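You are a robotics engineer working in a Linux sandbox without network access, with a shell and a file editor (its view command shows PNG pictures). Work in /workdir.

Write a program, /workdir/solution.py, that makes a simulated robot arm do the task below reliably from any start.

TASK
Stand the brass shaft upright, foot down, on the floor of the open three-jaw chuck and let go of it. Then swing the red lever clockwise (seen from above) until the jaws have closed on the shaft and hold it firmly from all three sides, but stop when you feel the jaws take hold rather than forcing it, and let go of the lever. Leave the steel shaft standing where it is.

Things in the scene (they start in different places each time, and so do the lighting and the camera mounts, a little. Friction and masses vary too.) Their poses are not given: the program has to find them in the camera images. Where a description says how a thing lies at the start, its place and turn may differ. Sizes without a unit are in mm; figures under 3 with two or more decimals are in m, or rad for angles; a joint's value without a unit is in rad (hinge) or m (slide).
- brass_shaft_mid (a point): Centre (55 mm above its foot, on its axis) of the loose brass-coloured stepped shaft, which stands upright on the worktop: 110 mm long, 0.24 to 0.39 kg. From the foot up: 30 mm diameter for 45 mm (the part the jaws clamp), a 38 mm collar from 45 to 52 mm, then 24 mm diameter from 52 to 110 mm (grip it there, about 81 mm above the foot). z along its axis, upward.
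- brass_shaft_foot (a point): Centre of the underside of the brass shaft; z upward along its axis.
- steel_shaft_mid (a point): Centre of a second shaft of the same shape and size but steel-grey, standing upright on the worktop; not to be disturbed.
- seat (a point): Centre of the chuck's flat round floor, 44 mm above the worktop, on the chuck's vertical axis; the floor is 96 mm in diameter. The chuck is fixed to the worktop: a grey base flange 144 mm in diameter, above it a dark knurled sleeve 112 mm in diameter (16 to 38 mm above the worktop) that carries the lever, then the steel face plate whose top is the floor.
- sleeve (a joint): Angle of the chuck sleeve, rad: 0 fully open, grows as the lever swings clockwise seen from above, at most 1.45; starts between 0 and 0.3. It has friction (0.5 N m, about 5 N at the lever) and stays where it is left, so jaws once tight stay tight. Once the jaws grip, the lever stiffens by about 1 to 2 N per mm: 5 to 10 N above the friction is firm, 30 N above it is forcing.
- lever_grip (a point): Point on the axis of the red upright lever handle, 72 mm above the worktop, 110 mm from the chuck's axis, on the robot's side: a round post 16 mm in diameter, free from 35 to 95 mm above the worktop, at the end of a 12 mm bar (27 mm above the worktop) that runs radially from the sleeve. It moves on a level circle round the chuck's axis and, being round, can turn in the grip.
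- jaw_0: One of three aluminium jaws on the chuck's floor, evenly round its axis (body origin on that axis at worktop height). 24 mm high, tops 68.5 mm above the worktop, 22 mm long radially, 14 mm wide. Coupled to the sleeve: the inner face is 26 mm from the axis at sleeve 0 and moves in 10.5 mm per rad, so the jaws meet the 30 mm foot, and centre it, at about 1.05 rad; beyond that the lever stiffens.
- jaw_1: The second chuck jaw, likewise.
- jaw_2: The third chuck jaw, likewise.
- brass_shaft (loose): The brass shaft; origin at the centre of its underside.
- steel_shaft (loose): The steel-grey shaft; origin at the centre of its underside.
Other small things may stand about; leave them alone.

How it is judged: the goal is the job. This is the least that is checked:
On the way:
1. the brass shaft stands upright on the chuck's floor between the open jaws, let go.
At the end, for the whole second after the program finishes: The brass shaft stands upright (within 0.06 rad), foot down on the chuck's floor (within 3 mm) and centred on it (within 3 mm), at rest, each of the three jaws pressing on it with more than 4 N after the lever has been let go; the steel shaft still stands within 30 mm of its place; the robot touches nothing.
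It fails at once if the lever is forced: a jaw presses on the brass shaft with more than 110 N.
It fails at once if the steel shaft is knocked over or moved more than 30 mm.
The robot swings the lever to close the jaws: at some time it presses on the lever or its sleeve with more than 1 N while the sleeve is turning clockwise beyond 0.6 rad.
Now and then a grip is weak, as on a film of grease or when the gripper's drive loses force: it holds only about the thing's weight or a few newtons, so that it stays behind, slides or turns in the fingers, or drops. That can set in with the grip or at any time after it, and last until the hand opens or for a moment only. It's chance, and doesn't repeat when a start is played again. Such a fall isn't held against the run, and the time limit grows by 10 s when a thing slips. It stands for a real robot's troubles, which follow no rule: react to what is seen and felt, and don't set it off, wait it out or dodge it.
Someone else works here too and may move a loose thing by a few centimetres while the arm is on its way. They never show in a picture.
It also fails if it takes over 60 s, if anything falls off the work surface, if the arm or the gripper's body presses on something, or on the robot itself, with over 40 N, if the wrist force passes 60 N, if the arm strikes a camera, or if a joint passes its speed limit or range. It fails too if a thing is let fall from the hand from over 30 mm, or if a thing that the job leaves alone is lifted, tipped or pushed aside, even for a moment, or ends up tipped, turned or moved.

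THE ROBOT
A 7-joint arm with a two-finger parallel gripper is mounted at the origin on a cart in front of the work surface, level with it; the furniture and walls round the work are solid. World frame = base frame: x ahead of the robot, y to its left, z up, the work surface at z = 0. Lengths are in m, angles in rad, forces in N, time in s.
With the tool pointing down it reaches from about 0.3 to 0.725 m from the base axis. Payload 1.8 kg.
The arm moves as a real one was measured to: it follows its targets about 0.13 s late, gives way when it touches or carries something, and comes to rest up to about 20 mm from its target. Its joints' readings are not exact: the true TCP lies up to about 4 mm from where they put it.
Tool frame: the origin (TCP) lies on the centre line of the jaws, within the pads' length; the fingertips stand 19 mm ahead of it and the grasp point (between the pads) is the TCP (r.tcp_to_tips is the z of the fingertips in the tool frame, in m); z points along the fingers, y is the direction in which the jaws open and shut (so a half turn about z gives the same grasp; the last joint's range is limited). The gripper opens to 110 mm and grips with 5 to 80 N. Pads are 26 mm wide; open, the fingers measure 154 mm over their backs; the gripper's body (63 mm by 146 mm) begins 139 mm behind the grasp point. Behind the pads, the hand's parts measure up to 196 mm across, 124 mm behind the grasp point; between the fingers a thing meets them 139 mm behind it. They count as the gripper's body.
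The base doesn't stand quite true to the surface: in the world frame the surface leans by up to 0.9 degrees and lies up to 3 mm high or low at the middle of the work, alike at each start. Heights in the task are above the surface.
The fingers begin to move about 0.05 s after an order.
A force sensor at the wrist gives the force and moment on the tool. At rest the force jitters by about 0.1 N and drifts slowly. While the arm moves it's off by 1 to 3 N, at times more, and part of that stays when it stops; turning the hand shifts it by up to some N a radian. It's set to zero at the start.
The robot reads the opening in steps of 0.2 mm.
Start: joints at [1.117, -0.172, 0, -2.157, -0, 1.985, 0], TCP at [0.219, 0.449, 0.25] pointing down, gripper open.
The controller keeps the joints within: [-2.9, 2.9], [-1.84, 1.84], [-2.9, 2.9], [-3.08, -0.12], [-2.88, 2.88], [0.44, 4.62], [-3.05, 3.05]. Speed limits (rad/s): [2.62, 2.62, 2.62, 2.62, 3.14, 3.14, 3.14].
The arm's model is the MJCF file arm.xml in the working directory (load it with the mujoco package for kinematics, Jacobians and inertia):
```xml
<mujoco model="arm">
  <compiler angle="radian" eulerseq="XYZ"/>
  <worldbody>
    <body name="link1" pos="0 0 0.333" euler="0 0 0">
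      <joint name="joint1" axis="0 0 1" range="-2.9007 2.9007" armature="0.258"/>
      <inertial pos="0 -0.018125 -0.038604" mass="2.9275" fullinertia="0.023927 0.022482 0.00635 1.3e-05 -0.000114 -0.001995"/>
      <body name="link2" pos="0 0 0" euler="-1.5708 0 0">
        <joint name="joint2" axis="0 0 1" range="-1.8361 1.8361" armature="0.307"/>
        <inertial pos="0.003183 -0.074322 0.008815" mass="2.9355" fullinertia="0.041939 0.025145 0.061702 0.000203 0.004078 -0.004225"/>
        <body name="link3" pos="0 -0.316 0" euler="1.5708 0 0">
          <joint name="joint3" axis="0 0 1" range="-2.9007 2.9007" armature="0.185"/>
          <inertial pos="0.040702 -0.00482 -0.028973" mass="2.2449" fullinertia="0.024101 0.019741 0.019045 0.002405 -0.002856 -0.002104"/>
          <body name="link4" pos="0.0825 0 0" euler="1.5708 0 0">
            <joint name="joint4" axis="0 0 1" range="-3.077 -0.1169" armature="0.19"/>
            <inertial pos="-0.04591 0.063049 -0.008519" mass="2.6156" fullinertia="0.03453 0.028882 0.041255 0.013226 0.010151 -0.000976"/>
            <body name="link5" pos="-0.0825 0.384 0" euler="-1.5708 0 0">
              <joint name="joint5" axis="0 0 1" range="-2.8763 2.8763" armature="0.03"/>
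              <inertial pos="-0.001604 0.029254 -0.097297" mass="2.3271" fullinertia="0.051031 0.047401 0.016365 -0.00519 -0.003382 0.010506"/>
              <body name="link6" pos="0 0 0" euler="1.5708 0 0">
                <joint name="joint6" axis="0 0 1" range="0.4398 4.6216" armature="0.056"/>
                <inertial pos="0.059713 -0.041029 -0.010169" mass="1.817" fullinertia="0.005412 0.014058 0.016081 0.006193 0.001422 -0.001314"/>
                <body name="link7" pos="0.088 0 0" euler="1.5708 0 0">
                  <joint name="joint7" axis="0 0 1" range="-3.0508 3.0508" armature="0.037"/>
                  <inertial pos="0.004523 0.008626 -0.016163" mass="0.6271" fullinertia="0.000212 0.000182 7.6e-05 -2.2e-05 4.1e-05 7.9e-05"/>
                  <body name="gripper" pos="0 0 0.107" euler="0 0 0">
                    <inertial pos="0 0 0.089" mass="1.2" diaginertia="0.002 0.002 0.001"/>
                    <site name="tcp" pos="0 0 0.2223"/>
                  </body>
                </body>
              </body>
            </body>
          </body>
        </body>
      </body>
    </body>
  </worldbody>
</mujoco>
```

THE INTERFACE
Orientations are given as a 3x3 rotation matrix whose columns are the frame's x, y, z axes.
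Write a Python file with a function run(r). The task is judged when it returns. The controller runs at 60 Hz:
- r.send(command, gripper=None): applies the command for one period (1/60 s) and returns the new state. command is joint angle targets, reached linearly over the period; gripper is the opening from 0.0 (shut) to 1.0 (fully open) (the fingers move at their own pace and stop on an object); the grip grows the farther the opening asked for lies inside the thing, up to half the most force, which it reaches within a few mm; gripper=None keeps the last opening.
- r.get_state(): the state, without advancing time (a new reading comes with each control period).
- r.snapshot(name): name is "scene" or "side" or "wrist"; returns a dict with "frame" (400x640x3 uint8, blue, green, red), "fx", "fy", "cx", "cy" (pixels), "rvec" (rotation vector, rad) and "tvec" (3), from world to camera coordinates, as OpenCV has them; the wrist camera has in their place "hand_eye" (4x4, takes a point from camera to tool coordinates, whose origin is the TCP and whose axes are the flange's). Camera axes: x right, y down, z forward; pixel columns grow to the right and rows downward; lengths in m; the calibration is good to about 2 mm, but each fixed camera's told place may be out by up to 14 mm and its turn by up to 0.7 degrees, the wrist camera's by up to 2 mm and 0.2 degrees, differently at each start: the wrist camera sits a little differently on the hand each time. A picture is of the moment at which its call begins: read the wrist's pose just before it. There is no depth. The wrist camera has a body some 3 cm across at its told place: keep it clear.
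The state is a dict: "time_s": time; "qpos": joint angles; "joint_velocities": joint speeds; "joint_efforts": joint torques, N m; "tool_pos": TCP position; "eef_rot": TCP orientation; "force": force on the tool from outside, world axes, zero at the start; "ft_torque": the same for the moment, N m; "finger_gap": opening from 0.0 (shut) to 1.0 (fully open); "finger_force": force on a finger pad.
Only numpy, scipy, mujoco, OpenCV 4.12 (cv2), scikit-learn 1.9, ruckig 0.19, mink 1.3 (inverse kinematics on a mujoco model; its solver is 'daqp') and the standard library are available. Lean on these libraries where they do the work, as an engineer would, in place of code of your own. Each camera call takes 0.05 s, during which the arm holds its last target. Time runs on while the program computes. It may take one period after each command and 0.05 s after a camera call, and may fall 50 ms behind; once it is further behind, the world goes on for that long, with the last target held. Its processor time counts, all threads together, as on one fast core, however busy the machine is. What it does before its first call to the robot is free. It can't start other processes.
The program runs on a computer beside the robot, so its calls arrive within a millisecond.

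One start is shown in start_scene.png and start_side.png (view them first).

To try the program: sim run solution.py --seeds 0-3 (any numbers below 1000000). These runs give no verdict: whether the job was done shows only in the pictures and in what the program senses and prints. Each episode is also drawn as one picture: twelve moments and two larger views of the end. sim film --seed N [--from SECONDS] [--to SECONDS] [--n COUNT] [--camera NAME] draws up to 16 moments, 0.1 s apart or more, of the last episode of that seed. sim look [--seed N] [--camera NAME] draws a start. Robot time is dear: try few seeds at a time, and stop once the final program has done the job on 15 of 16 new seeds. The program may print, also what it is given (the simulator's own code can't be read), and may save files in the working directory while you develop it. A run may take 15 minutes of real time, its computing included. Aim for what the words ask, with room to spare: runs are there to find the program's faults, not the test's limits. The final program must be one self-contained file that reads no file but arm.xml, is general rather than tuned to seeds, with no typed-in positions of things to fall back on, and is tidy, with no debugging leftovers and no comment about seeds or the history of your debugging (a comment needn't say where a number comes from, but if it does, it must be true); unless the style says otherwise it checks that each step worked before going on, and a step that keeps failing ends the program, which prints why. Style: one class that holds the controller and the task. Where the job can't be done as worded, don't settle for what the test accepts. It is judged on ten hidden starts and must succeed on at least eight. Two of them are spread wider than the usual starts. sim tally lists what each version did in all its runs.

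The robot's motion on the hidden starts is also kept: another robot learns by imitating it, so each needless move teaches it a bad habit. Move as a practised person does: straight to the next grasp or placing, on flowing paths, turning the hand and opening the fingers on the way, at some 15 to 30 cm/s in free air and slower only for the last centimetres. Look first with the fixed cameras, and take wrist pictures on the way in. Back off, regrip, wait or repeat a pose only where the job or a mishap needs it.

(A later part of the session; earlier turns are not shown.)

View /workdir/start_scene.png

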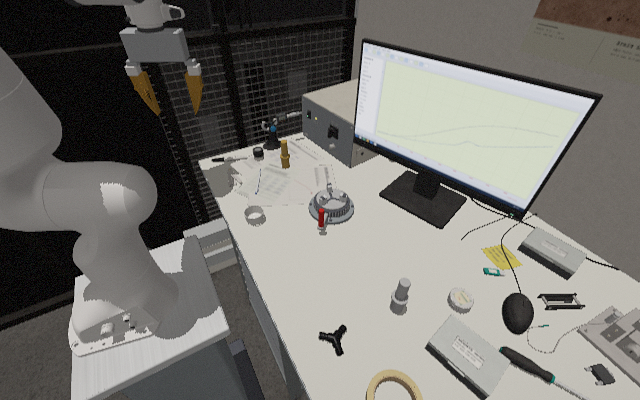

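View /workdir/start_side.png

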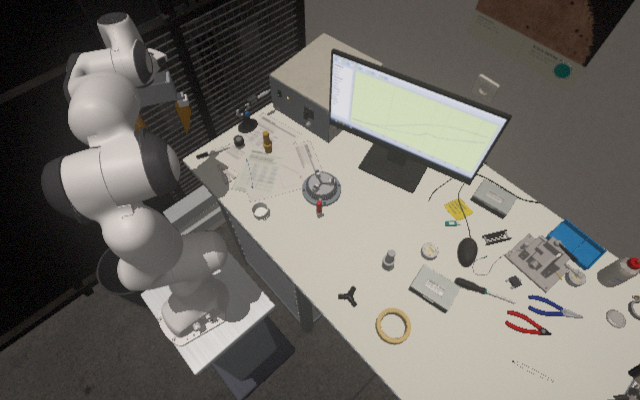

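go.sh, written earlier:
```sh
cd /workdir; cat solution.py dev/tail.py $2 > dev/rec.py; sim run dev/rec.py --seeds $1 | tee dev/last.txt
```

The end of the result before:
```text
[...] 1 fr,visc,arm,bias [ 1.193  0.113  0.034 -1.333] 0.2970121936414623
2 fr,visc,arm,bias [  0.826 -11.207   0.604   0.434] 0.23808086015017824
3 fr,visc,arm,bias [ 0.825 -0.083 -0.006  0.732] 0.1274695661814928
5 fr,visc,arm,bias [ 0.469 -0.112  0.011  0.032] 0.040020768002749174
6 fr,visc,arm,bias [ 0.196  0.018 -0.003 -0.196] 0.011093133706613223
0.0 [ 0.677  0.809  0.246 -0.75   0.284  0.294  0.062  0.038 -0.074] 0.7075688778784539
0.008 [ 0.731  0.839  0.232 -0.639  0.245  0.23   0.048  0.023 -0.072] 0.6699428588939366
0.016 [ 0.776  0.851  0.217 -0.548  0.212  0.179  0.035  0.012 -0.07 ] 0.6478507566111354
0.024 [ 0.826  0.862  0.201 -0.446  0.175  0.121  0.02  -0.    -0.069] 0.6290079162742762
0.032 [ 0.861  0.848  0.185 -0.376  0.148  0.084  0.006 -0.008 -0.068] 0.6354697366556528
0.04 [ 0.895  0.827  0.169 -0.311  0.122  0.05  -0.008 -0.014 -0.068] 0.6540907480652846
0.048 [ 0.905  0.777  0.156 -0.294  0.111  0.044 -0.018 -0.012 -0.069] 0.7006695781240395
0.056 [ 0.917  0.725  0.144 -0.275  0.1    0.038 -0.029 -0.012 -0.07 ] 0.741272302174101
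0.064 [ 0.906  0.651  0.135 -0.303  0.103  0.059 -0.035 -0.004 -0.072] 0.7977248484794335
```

```bash
cd /workdir; cat >> dev/id2.py <<'E'
from plot import plot
from scipy.signal import lfilter
Js=[]
for i in range(len(T)):
    d.qpos=q[i];mujoco.mj_forward(m,d);J=np.zeros((6,7)); mujoco.mj_jacSite(m,d,J[:3],J[3:],0);Js.append(J)
out=[]
for dl in np.arange(0,.06,.008):
  for tf in (0.001,.02,.04,.08):
    al=np.exp(-1/60/tf); c=lfilter([1-al],[1,-al],I(qc,T-dl,T)-qc[0],axis=0)+qc[0]
    A=np.vstack([np.c_[np.diag(e),J[:3].T@J[:3]@e,J[3:].T@J[3:]@e,-np.diag(w),-J[:3].T@J[:3]@w,-J[3:].T@J[3:]@w,np.eye(7)] for e,w,J in zip(c-q,v,Js)])
    x=np.linalg.lstsq(A,tb.ravel())[0];out.append((np.std(A@x-tb.ravel()),dl,tf,x,(A@x).reshape(-1,7)))
out.sort(key=lambda o:o[0])
for o in out[:4]: print(o[:4])
nom=np.einsum('nij,nj->ni',K,I(qc,T-.016,T)-q)-np.einsum('nij,nj->ni',D,v)
plot(T,[(f'j{j} real,nominal,fit',np.c_[tb[:,j],nom[:,j],out[0][4][:,j]]) for j in (0,1,3,5)],'pics/p.png')
E
python dev/id2.py 98580 | tail -9
```

View /workdir/pics/p.png

```text
0.064 [ 0.906  0.651  0.135 -0.303  0.103  0.059 -0.035 -0.004 -0.072] 0.7977248484794335
(np.float64(0.3799127238238719), np.float64(0.008), 0.02, array([ 45.044,  52.809,  69.002,  12.67 ,  19.238,  38.426,  12.256, 291.384,  17.679,   6.352,   8.09 ,  -2.078,   3.548,   2.095,   5.515,
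         1.13 ,  26.659,   1.55 ,   0.238,  -0.09 ,   0.081,   0.143,   0.03 ,   0.086,  -0.15 ]))
(np.float64(0.3818276079073736), np.float64(0.024), 0.001, array([ 44.364,  54.413,  67.615,  13.544,  19.857,  39.307,  11.98 , 296.466,  17.185,   6.047,   8.354,   0.424,   3.759,   2.466,   5.555,
         1.076,  26.616,   1.535,   0.228,  -0.047,   0.078,   0.132,   0.028,   0.093,  -0.14 ]))
(np.float64(0.39061583341164835), np.float64(0.016), 0.02, array([ 44.023,  57.307,  68.596,  14.283,  20.138,  40.847,  12.322, 305.745,  16.751,   5.764,   8.747,  -0.723,   3.935,   2.412,   5.611,
         1.058,  26.362,   1.438,   0.219,   0.03 ,   0.062,   0.111,   0.025,   0.099,  -0.137]))
(np.float64(0.39312084415606596), np.float64(0.016), 0.001, array([ 43.067,  49.637,  61.905,  11.821,  19.007,  36.114,  11.353, 279.576,  18.304,   6.193,   7.593,  -4.496,   3.255,   1.914,   5.319,
         1.115,  26.805,   1.783,   0.239,  -0.176,   0.129,   0.169,   0.034,   0.076,  -0.144]))
```

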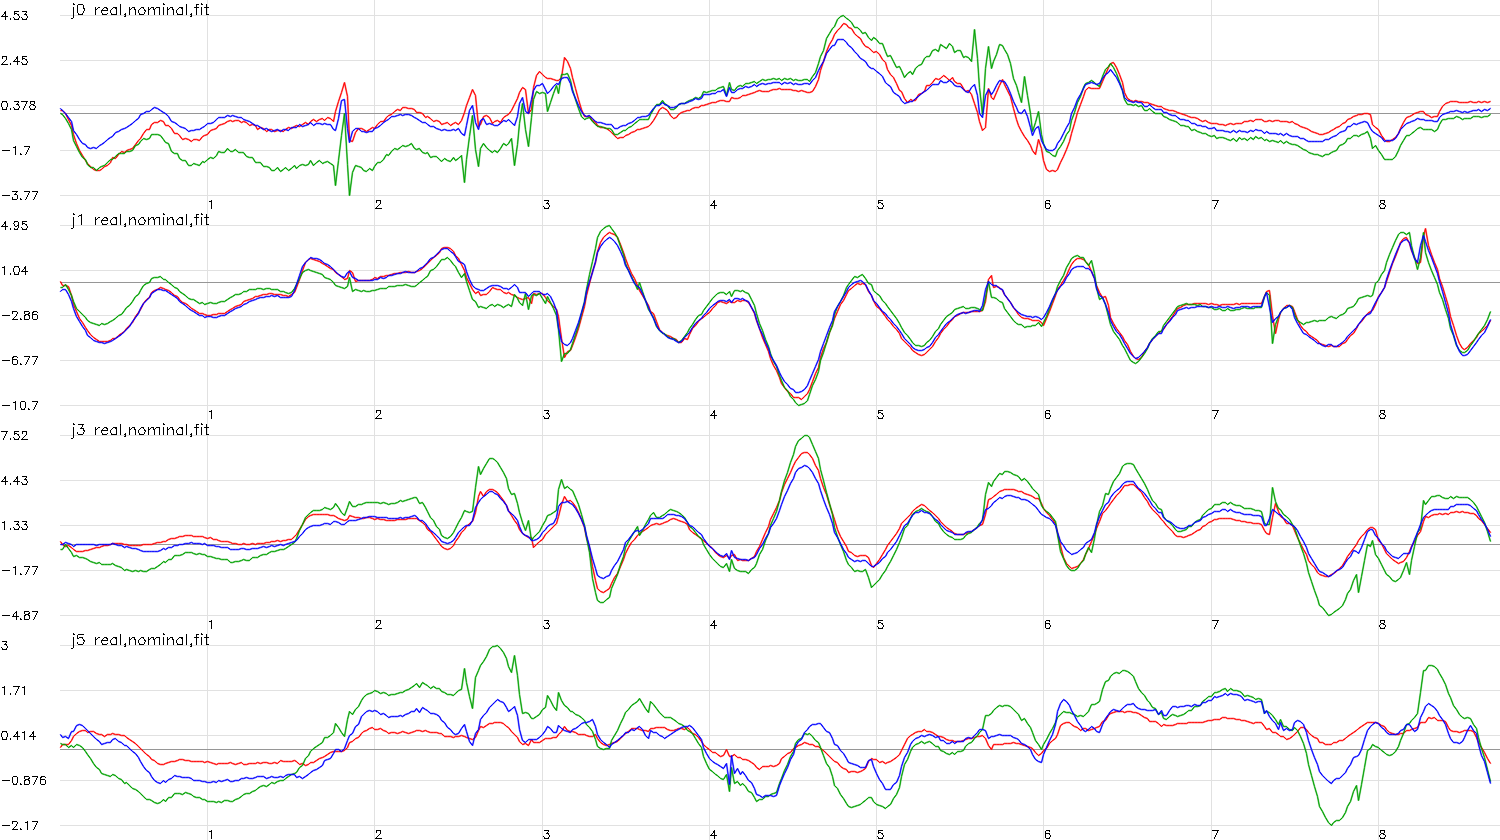

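```bash
cd /workdir; cat >> dev/id2.py <<'E'
print('----')
out=[]
for back in (-.05,0,.05,.1,.15,.2223):
  Js=[]
  for i in range(len(T)):
    d.qpos=q[i];mujoco.mj_forward(m,d);J=np.zeros((6,7)); mujoco.mj_jac(m,d,J[:3],J[3:],d.site_xpos[0]-back*d.site_xmat[0].reshape(3,3)[:,2],m.nbody-1);Js.append(J)
  for dl in np.arange(0.008,.05,.008):
    c=I(qc,T-dl,T)
    A=np.vstack([np.c_[np.diag(e),J[:3].T@J[:3]@e,J[3:].T@J[3:]@e,-np.diag(w),-J[:3].T@J[:3]@w,-J[3:].T@J[3:]@w,np.eye(7)] for e,w,J in zip(c-q,v,Js)])
    x=np.linalg.lstsq(A,tb.ravel())[0];out.append((np.std(A@x-tb.ravel()),back,dl,x[:18]))
out.sort(key=lambda o:o[0])
for o in out[:3]: print(*o)
E
python dev/id2.py 98580 | sed -n '/----/,$p'
```

```text
----
0.19648599982146478 0.2223 0.024 [ 45.263  30.949  42.294  25.713  33.894  24.436   9.204 403.375  15.939   5.441   6.293  -0.426   5.66    2.18    2.235   0.984  37.55    2.223]
0.23396442459722666 0.15 0.024 [ 43.28   39.192  52.511  20.124  28.862  32.261   9.893 376.673  18.299   5.478   6.973   0.793   4.943   2.212   3.843   1.059  34.579   2.202]
0.2386239264048509 0.2223 0.032 [ 42.218  33.133  36.796  27.686  35.037  25.587   8.967 428.964  14.966   4.469   6.724  -1.043   6.047   2.033   2.218   0.889  37.959   2.11 ]
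```

```bash
cd /workdir; cat > dev/ed.py <<'E'
s=open('solution.py').read()
def rep(a,b):
    global s
    assert s.count(a)==1,(s.count(a),a)
    s=s.replace(a,b); open('solution.py','w').write(s)
def between(a,b,new):
    global s
    i=s.index(a); j=s.index(b,i) if b else len(s); s=s[:i]+new+s[j:]; open('solution.py','w').write(s)
E
PYTHONPATH=dev python - <<'E'
from ed import *
rep("        mujoco.mj_jacSite(self.model, self.arm.data, jacobian[:3], jacobian[3:], 0)\n","        mujoco.mj_jacBody(self.model, self.arm.data, jacobian[:3], jacobian[3:],\n                          self.model.body(\"gripper\").id)\n")
rep('''        time = self.now + PERIOD + lead
''','''        speed_error = self.planned_speed - self.state["joint_velocities"]
        time = self.now + PERIOD + lead
''')
rep('''        error = previous + self.planned_speed * (self.now - self.planned_time) - self.state["qpos"]
        speed_error = self.planned_speed - self.state["joint_velocities"]
''','''        ago = self.planned_time + COMMAND_DELAY - self.now
        error = previous - ago * self.planned_speed - self.state["qpos"]
        speed_error = (self.planned_speed - ago * self.planned_acceleration
                       - self.state["joint_velocities"])
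''')
rep("6.0 * error * interval","GAIN_I * error * interval")
rep("command = self.arm.q + np.linalg.solve(stiffness, torque) + 1.0 * error + self.integral","command = (self.arm.q + np.linalg.solve(stiffness, torque)\n                   + GAIN_P * error + GAIN_D * speed_error + self.integral)")
rep("JOINT_FRICTION = np.array([0.7, 1.1, 0.4, 0.8, 0.4, 0.25, 0.35])\n","JOINT_FRICTION = np.array([0.6, 1.1, 0.5, 0.8, 0.4, 0.35, 0.35])\nCOMMAND_DELAY = 0.025\nGAIN_P, GAIN_I, GAIN_D = 1.0, 6.0, 0.1    # of the outer loop on the joints\n")
rep("PI on joints","PID on joints")
E
sed -i 's/TOOL_STIFFNESS/FLANGE_STIFFNESS/g; s/TOOL_DAMPING/FLANGE_DAMPING/g' solution.py dev/fake.py
python - <<'E'
s=open('/workdir/dev/fake.py').read()
s=s.replace("mujoco.mj_jacSite(s.m,s.d,J[:3],J[3:],0)","mujoco.mj_jacBody(s.m,s.d,J[:3],J[3:],s.m.nbody-1)").replace("[s.c]*10,10","[s.c]*24,24").replace("s.d.qvel.copy()","s.d.qvel+np.random.randn(7)*.003")
s=s[:s.index("for fs in")]+'''import solution as S
for S.GAIN_P,S.GAIN_I,S.GAIN_D in((1,6,0),(1,6,.05),(1,6,.1),(1.5,10,.1),(2,12,.1),(2,12,.15),(1.5,10,.2)):
  for fs in(.7,1.3):
    f=F(fs);c=ChuckLoader(f);e=c.stroke((.3,-.65,0),-.9);c.climb(.16,speed=.12,end=e-.1)
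    for t in(1,1.5,2,2.3):
        c.run_until(t);c.step(.025);[f.send(f.c,1) for _ in range(3)];c.state=f.get_state()
    c.run_until(e-.35);e=c.climb(.08,speed=.15);c.run_until(e+1);L=np.array(f.log);er=(np.array([c.pose_at(t-.025)[:3] for t in L[:,0]])-L[:,1:4])*1e3
    print(S.GAIN_P,S.GAIN_I,S.GAIN_D,fs,abs(er).max(0).round(1),er[-60].round(1),abs(er[-45:]).max(0).round(1),'jerk',np.std(np.diff(L[:,1:4],3,axis=0)*60**3).round(1))
'''
open('/workdir/dev/fake.py','w').write(s)
E
python dev/fake.py
```

```text
1 6 0 0.7 [1.9 2.7 3.8] [-1.3  0.9 -0.5] [0.8 0.4 0.6] jerk 6.0
1 6 0 1.3 [3.  2.9 3.3] [-1.2  0.9 -0.5] [0.9 0.7 0.5] jerk 5.4
1 6 0.05 0.7 [1.8 1.7 2.2] [-0.8  0.3 -0.3] [0.8 0.3 0.8] jerk 6.8
1 6 0.05 1.3 [2.7 1.8 2.6] [-0.7  0.2 -0. ] [0.7 0.3 0.3] jerk 5.4
1 6 0.1 0.7 [1.5 1.3 2. ] [-0.3  0.1  0.1] [0.5 0.3 0.3] jerk 8.3
1 6 0.1 1.3 [2.3 1.7 2.3] [-0.5  0.2  0.1] [0.5 0.4 0.2] jerk 5.8
1.5 10 0.1 0.7 [1.7 1.6 2.1] [-0.6  0.3 -0.6] [0.5 0.2 0.7] jerk 8.8
1.5 10 0.1 1.3 [2.4 1.6 2.5] [-0.3  0.2 -0.5] [0.3 0.3 0.4] jerk 6.3
2 12 0.1 0.7 [1.8 1.3 2.4] [-0.1  0.2 -0.7] [0.4 0.2 0.7] jerk 9.7
2 12 0.1 1.3 [2.3 1.5 2.6] [-0.1  0.1 -0.8] [0.3 0.1 0.7] jerk 6.4
2 12 0.15 0.7 [1.3 1.6 1.9] [-0.4  0.2 -0.5] [0.5 0.2 0.5] jerk 12.2
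2 12 0.15 1.3 [2.2 1.3 2.1] [-0.2  0.1 -0.4] [0.2 0.2 0.4] jerk 8.6
1.5 10 0.2 0.7 [139.2 229.9 190.1] [ -9.3 -68.5   0.9] [137.9 196.6  31. ] jerk 7372.4
1.5 10 0.2 1.3 [139.3 205.4 184.4] [-67.5   3.7 -27.2] [139.3 179.8  31. ] jerk 6030.3
```

```bash
cd /workdir; PYTHONPATH=dev python - <<'E'
from ed import *
rep("1.0, 6.0, 0.1    #","1.0, 6.0, 0.06   #")
between("    def halt(","    def solve(",'''    def halt(self):
        """Replace the strokes under way by a short braking stroke; return its end."""
        start = self.planned_time
        pose = self.pose_at(start)
        velocity = (pose - self.pose_at(start - 0.001)) / 0.001
        speed = max(self.length(velocity), 1e-3)
        request, profile = ruckig.InputParameter(1), ruckig.Trajectory(1)
        request.control_interface = ruckig.ControlInterface.Velocity
        request.current_position = [0.0]
        request.current_velocity, request.target_velocity = [1.0], [0.0]
        request.max_acceleration = [2 * ACCELERATION / speed]
        request.max_jerk = [6 * JERK / speed]
        ruckig.Ruckig(1).calculate(request, profile)
        self.base = pose
        self.strokes = [SimpleNamespace(delta=velocity, profile=profile, start=start)]
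        return start + profile.duration

    def pivot_about(self, pivot):
        """With the hand at rest, refer poses to another point of the tool frame."""
        self.base, self.strokes = self.pose_at(self.planned_time), []
        self.base[:3] += self.orientation(*self.base[3:]) @ (pivot - self.pivot)
        self.pivot = np.array(pivot, float)

''')
rep("max(np.linalg.norm(delta[:3]), TURN_LENGTH * np.hypot(yaw, pitch), 1e-4)","max(self.length(delta), 1e-4)")
rep("    def pose_at(",'''    @staticmethod
    def length(delta):
        return max(np.linalg.norm(delta[:3]), TURN_LENGTH * np.linalg.norm(delta[3:]))

    def pose_at(''')
rep("        return abs(self.gap - width) < 0.004","        return width - PAD_GIVE < self.gap < width + 0.002")
rep("JOINT_STIFFNESS = ","PAD_GIVE = 0.007              # the gap reads up to this much less than a gripped width\nJOINT_STIFFNESS = ")
rep("self.outlines(view, part, *place(scaled * spread))","self.outlines(view, part, *place(scaled[:-1] * spread))")
rep('''            # The centres of edge pixels lie half a pixel inside the outline.
            return np.concatenate([np.min(distances, axis=0) + 0.5, scaled])''','''            # Edge pixels lie about a pixel inside the outline; the last unknown is how far.
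            return np.concatenate([np.min(distances, axis=0) + 0.8 + 0.3 * scaled[-1], scaled])''')
rep('''np.zeros(len(spread)), loss="soft_l1", ftol=1e-3,
                               max_nfev=12)''','''np.zeros(len(spread) + 1), loss="soft_l1",
                               ftol=1e-2, max_nfev=12)''')
rep("place(result.x * spread)","place(result.x[:-1] * spread)")
between("    def pick_standing(","    def run_guarded(",'''    def pick_standing(self):
        """Fly to the standing shaft, following it with the wrist camera, and grip its neck."""
        foot = self.shaft.foot
        yaw = self.lever_yaw
        if self.distance_to(foot) > 0.25:     # keep the shaft from hiding behind a finger
            yaw = min(yaw, max(0.0, self.azimuth(foot - self.goal[:3]) + np.pi / 2))
        self.opening = 0.070
        arrival = self.stroke(foot + HOVER * UP - self.goal[:3], yaw - self.goal[3], -self.goal[4])
        down, missed = None, 0
        while down is None or self.now < down - 0.6:
            wait = 0.2 if down or missed else np.clip(arrival - 0.6 - self.now, 0.0, 0.25)
            if not self.run_guarded(self.now + wait):
                return "the hand met something on its way to the shaft"
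            if self.distance_to(foot) > 0.2:
                if not self.seat_measured and self.distance_to(self.seat) < 0.2:
                    self.measure_seat(self.look("wrist"))
                continue
            found = self.find_upright(self.look("wrist"), SHAFT, foot, 0.1)
            if found.score < 0.75 or found.seen < 60:
                missed += 1
                if down or missed > 3:
                    return "the wrist camera does not show the shaft where it was expected"
                continue
            moved = np.linalg.norm(found.foot - foot) > 0.010
            if moved and down:
                return "the shaft moved as the hand came down"
            foot = self.shaft.foot = found.foot
            corrected = self.steer(foot)
            arrival = max(arrival, corrected) if moved else arrival
            if down is None and self.now > arrival - 0.7:
                down = self.climb(foot[2] + NECK_GRIP, speed=0.15, start=arrival - 0.5)
        if not self.run_guarded(down - 0.1):
            return "the fingers came down on something"
        return self.take_hold(foot, UP)

''')
rep("def blobs(view, part, saturations)","def blobs(view, part)")
rep("for saturation in saturations","for saturation in view.saturations")
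rep("def find_upright(self, view, part, saturations, near","def find_upright(self, view, part, near")
rep("self.blobs(view, part, saturations)","self.blobs(view, part)")
rep('''            view.origin = -view.rotation @ shot["tvec"]
''','''            view.origin = -view.rotation @ shot["tvec"]
            view.saturations = (50, 70, 95, 125)    # colour thresholds to try, as glare varies
''')
rep('''        hand_eye = np.asarray''','''        view.saturations = (80, 120)
        hand_eye = np.asarray''')
rep("SHAFT, (50, 70, 95, 125))","SHAFT)");rep("LEVER, (60, 90, 125))","LEVER)");rep("SHAFT, (100,)), default","SHAFT), default")
import ed
ed.s=ed.s.replace("SHAFT, (100,), ","SHAFT, ").replace("LEVER, (130,), ","LEVER, ")
rep("CARRY_HEIGHT = ","HOVER = 0.185                 # TCP height from which the hand comes down on the shaft\nCARRY_HEIGHT = ")
rep('''        unloaded = self.wrench(8)
''','''        unloaded = self.wrench(8)
        self.yielding = True
''')
rep('''self.halt(pivot=np.array([LEVER_ARM, 0.0, 0.0]))
        self.yielding = True
''','''self.pivot_about((LEVER_ARM, 0.0, 0.0))
''')
rep("self.halt(pivot=np.zeros(3))","self.pivot_about(np.zeros(3))")
rep("self.run_until(self.climb(0.2))","self.run_until(self.climb(0.14))")
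E
OMP_NUM_THREADS=1 python - <<'E'
import re
s=open('dev/vis.py').read(); s=re.sub(r",\((50,70,95,125|60,90,125|110,|130,)\)","",s); open('dev/vis.py','w').write(s)
E
python dev/vis.py | tail -12;  bash dev/go.sh 1-4; for T in $(grep -o 'tag [0-9]*' dev/last.txt | cut -c5-); do echo $T; tail -n +5 data/$T.txt; done; python dev/pl.py $T
```

View /workdir/pics/p.png

```text
9 True 0.1 [0.5718 0.2779] [ 0.608  -0.0214] [ 0.5165 -0.0739] 0.52 [0.8  0.83 0.53 0.79 0.64 0.68]
0 True 0.066 [ 0.5404 -0.2155] [0.5472 0.0924] [0.4437 0.0624] 0.28 [0.89 0.75 0.49 0.87 0.81 0.68]
False [0.5472 0.0924 0.044 ] 0.0 0 0.0 0 0.007 0.002
True [0.553  0.0939 0.044 ] 0.0 0 0.0 0 0.009 0.001
True [0.5531 0.0938 0.044 ] 0.0 0 0.89 [0.449  0.0612 0.    ] 0.004 0.001
True [0.5535 0.0942 0.044 ] 0.74 [ 0.5452 -0.2157  0.    ] 0.89 [0.4499 0.0608 0.    ] 0.004 0.014
True [0.5538 0.0942 0.044 ] 0.94 [ 0.5446 -0.2189  0.    ] 0.0 0 0.005 0.006
True [0.5542 0.0941 0.044 ] 0.94 [ 0.5453 -0.2171  0.    ] 0.0 0 0.006 0.011
True [0.5542 0.0939 0.044 ] 0.94 [ 0.5453 -0.217   0.    ] 0.0 0 0.006 0.011
False [0.5542 0.0939 0.044 ] 0.96 [ 0.5454 -0.2164  0.    ] 0.0 0 0.003 0.014
True [0.5537 0.0944 0.044 ] 0.94 [ 0.545  -0.2173  0.    ] 0.0 0 0.007 0.013
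True [0.5533 0.0934 0.044 ] 0.0 0 0.86 [0.4496 0.0598 0.    ] 0.006 0.003
seed 1: stopped at 0.10 s: the program stopped with an error, or used up its computing time (0.1 s)
  peaks (forces smoothed over 0.04 s; joint_speed as a share of its limit): {'wrist_N': 0.03, 'joint_speed': 0.0}
  printed:
    numpy/_core/fromnumeric.py:3860: RuntimeWarning: Mean of empty slice.
      return _methods._mean(a, axis=axis, dtype=dtype,
    numpy/_core/_methods.py:144: RuntimeWarning: invalid value encountered in scalar divide
      ret = ret.dtype.type(ret / rcount)
    Traceback (most recent call last):
      File "/workdir/dev/rec.py", line 674, in run
        try: c.run()
             ~~~~~^^
      File "/workdir/dev/rec.py", line 633, in run
        trouble = job()
      File "/workdir/dev/rec.py", line 500, in pick_standing
        if not self.run_guarded(self.now + wait):
               ~~~~~~~~~~~~~~~~^^^^^^^^^^^^^^^^^
      File "/workdir/dev/rec.py", line 526, in run_guarded
        free = self.wrench(12)[2]
               ~~~~~~~~~~~~~~~^^^
    IndexError: invalid index to scalar variable.
    tag 57079
seed 2: stopped at 0.10 s: the program stopped with an error, or used up its computing time (0.1 s)
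  peaks (forces smoothed over 0.04 s; joint_speed as a share of its limit): {'wrist_N': 0.03, 'joint_speed': 0.0}
  printed:
    numpy/_core/fromnumeric.py:3860: RuntimeWarning: Mean of empty slice.
      return _methods._mean(a, axis=axis, dtype=dtype,
    numpy/_core/_methods.py:144: RuntimeWarning: invalid value encountered in scalar divide
      ret = ret.dtype.type(ret / rcount)
    Traceback (most recent call last):
      File "/workdir/dev/rec.py", line 674, in run
        try: c.run()
             ~~~~~^^
      File "/workdir/dev/rec.py", line 633, in run
        trouble = job()
      File "/workdir/dev/rec.py", line 500, in pick_standing
        if not self.run_guarded(self.now + wait):
               ~~~~~~~~~~~~~~~~^^^^^^^^^^^^^^^^^
      File "/workdir/dev/rec.py", line 526, in run_guarded
        free = self.wrench(12)[2]
               ~~~~~~~~~~~~~~~^^^
    IndexError: invalid index to scalar variable.
    tag 66256
seed 3: stopped at 0.10 s: the program stopped with an error, or used up its computing time (0.1 s)
  peaks (forces smoothed over 0.04 s; joint_speed as a share of its limit): {'wrist_N': 0.03, 'joint_speed': 0.0}
  printed:
    numpy/_core/fromnumeric.py:3860: RuntimeWarning: Mean of empty slice.
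      return _methods._mean(a, axis=axis, dtype=dtype,
    numpy/_core/_methods.py:144: RuntimeWarning: invalid value encountered in scalar divide
      ret = ret.dtype.type(ret / rcount)
    Traceback (most recent call last):
      File "/workdir/dev/rec.py", line 674, in run
        try: c.run()
             ~~~~~^^
      File "/workdir/dev/rec.py", line 633, in run
        trouble = job()
      File "/workdir/dev/rec.py", line 500, in pick_standing
        if not self.run_guarded(self.now + wait):
               ~~~~~~~~~~~~~~~~^^^^^^^^^^^^^^^^^
      File "/workdir/dev/rec.py", line 526, in run_guarded
        free = self.wrench(12)[2]
               ~~~~~~~~~~~~~~~^^^
    IndexError: invalid index to scalar variable.
    tag 98301
seed 4: stopped at 0.10 s: the program stopped with an error, or used up its computing time (0.1 s)
  peaks (forces smoothed over 0.04 s; joint_speed as a share of its limit): {'wrist_N': 0.03, 'joint_speed': 0.0}
  printed:
    numpy/_core/fromnumeric.py:3860: RuntimeWarning: Mean of empty slice.
      return _methods._mean(a, axis=axis, dtype=dtype,
    numpy/_core/_methods.py:144: RuntimeWarning: invalid value encountered in scalar divide
      ret = ret.dtype.type(ret / rcount)
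    Traceback (most recent call last):
      File "/workdir/dev/rec.py", line 674, in run
        try: c.run()
             ~~~~~^^
      File "/workdir/dev/rec.py", line 633, in run
        trouble = job()
      File "/workdir/dev/rec.py", line 500, in pick_standing
        if not self.run_guarded(self.now + wait):
               ~~~~~~~~~~~~~~~~^^^^^^^^^^^^^^^^^
      File "/workdir/dev/rec.py", line 526, in run_guarded
        free = self.wrench(12)[2]
               ~~~~~~~~~~~~~~~^^^
    IndexError: invalid index to scalar variable.
    tag 34672
4 run
57079
66256
98301
34672
Traceback (most recent call last):
  File "/workdir/dev/pl.py", line 6, in <module>
    plot(t,[('z',g('tool_pos')[:,2]),('v',np.gradient(g('tool_pos'),t,axis=0)),('xerr',(x-g('tool_pos'))*1e3),('F',g('force')),('M',g('ft_torque')),('gap,ff',np.c_[g('finger_gap')*110,g('finger_force')]),('cmd-q',np.array([l[1] for l in log])-g('qpos'))],'pics/p.png')
                 ~~~~~~~~~~~~~^^^^^
IndexError: too many indices for array: array is 1-dimensional, but 2 were indexed
```

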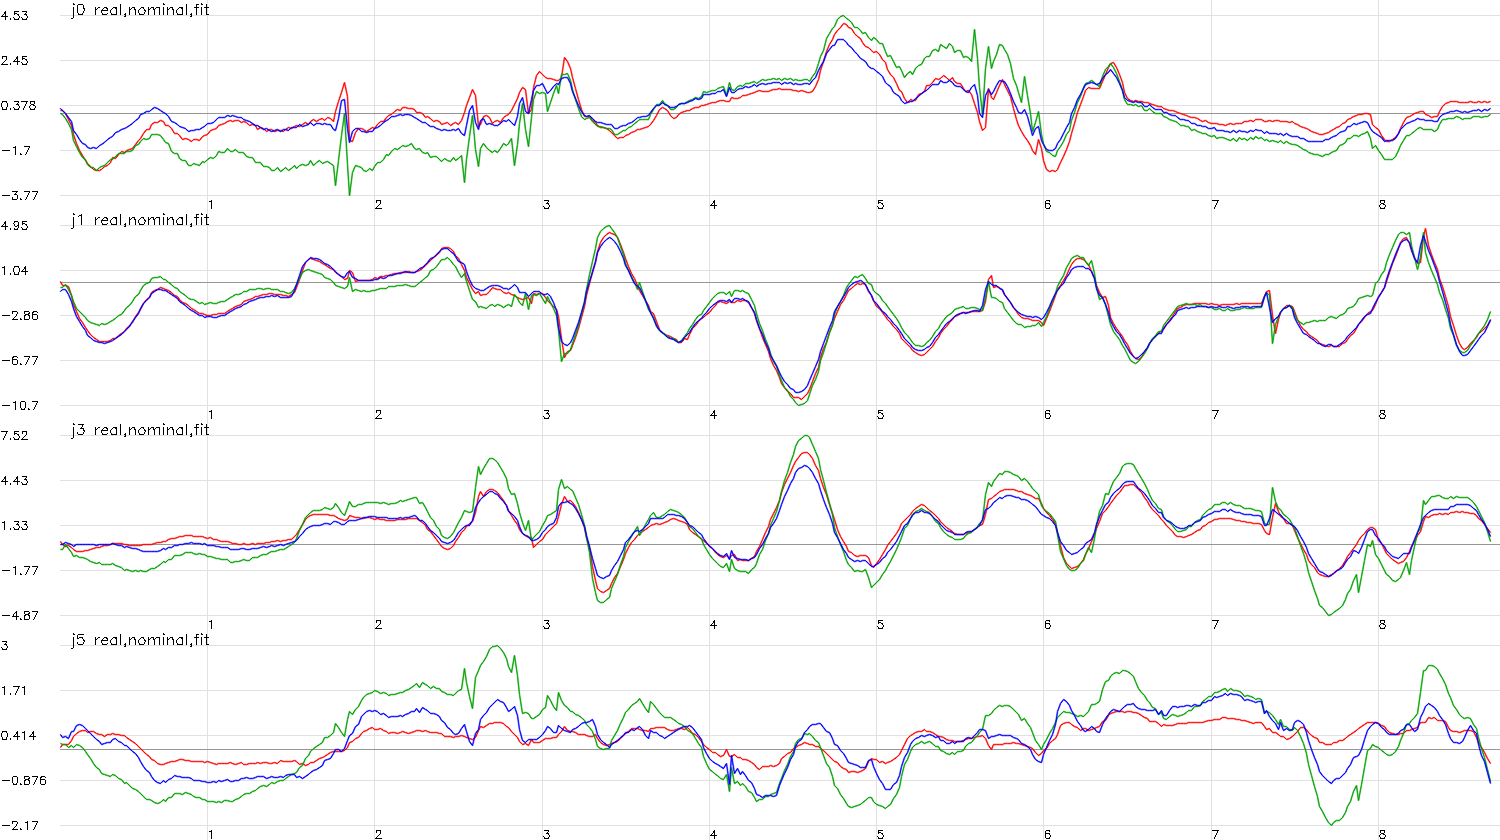

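```bash
cd /workdir; PYTHONPATH=dev python - <<'E'
from ed import *
rep("deque(maxlen=30)","deque([np.zeros(6)], maxlen=30)")
rep("self.now, 0.0, 0.25)","self.now, PERIOD, 0.25)")
rep("        self.survey()\n","        self.survey()\n        self.step()\n")
E
cat > dev/show.sh <<'E'
for T in $(grep -o 'tag [0-9]*' dev/last.txt | cut -c5-); do echo $T; tail -n +5 data/$T.txt; done; python dev/pl.py $T
E
bash dev/go.sh 1-2; bash dev/show.sh
```

View /workdir/pics/p.png

```text
seed 1: ran (14.88 s, 0.17 s of it while the program computed)
  peaks (forces smoothed over 0.04 s; joint_speed as a share of its limit): {'wrist_N': 9.94, 'joint_speed': 0.37}
  printed:
    0.8609973413890349 4.551657066259404 11.40021859955857
    tag 57079
seed 2: ran (6.37 s, 0.11 s of it while the program computed)
  peaks (forces smoothed over 0.04 s; joint_speed as a share of its limit): {'wrist_N': 2.41, 'joint_speed': 0.3}; upsets: ['brass_shaft was moved 19 mm at 3.3 s']
  printed:
    the shaft moved as the hand came down
    tag 66256
seed 1 drawn, picture: /workdir/pics/film_18_1.png
seed 2 drawn, picture: /workdir/pics/film_18_2.png
2 run
57079
  2.29 measure_seat False [0.5216 0.0399 0.044 ]
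  3.11 find_upright shaft 0.55 [ 0.4266 -0.397   0.    ] [0. 0. 1.] 341
  3.38 find_upright shaft 0.56 [ 0.4257 -0.3913  0.    ] [0. 0. 1.] 270
  3.64 find_upright shaft 0.92 [ 0.4336 -0.3733  0.    ] [0. 0. 1.] 161
  3.92 find_upright shaft 0.93 [ 0.4335 -0.3728  0.    ] [0. 0. 1.] 164
  4.19 find_upright shaft 0.94 [ 0.4335 -0.3727  0.    ] [0. 0. 1.] 192
  4.92 take_hold None [-0.0003 -0.      0.0806] [ 0.0015  0.     -1.    ] ff 40.0 gap 0.0212
  6.76 measure_seat True [0.5227 0.0527 0.044 ]
  6.76 measure_held True [-0.0006 -0.0019  0.0808] [ 0.0093  0.     -1.    ]
  7.06 measure_seat True [0.5224 0.053  0.044 ]
  7.06 measure_held True [-0.0003 -0.0019  0.0801] [ 0.0098  0.     -1.    ]
  7.49 measure_seat True [0.522  0.0533 0.044 ]
  7.49 measure_held True [-0.0001 -0.0018  0.0807] [ 0.0036 -0.     -1.    ]
  8.51 release tcp [0.5241 0.052  0.1219] foot [0.5231 0.0534 0.0412]
  8.97 find_upright shaft 0.94 [0.5237 0.0542 0.044 ] [0. 0. 1.] 241
  8.97 find_upright lever 0.89 [ 0.4344 -0.0119  0.    ] [0. 0. 1.] 163
  9.28 find_upright shaft 0.96 [0.5236 0.0535 0.044 ] [0. 0. 1.] 232
  9.28 find_upright lever 0.87 [ 0.4345 -0.0121  0.    ] [0. 0. 1.] 132
 12.72 release tcp [0.4169 0.077  0.0913] foot [0.4173 0.0778 0.0107]
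 13.53 measure_seat True [0.5229 0.0547 0.044 ]
 13.53 find_upright lever 0.88 [0.4156 0.0758 0.    ] [0. 0. 1.] 114
66256
  3.04 find_upright shaft 0.93 [ 0.451  -0.3518  0.    ] [0. 0. 1.] 220
  3.31 find_upright shaft 0.89 [ 0.4513 -0.3508  0.    ] [0. 0. 1.] 180
  3.58 find_upright shaft 0.93 [ 0.4684 -0.3582  0.    ] [0. 0. 1.] 156
```

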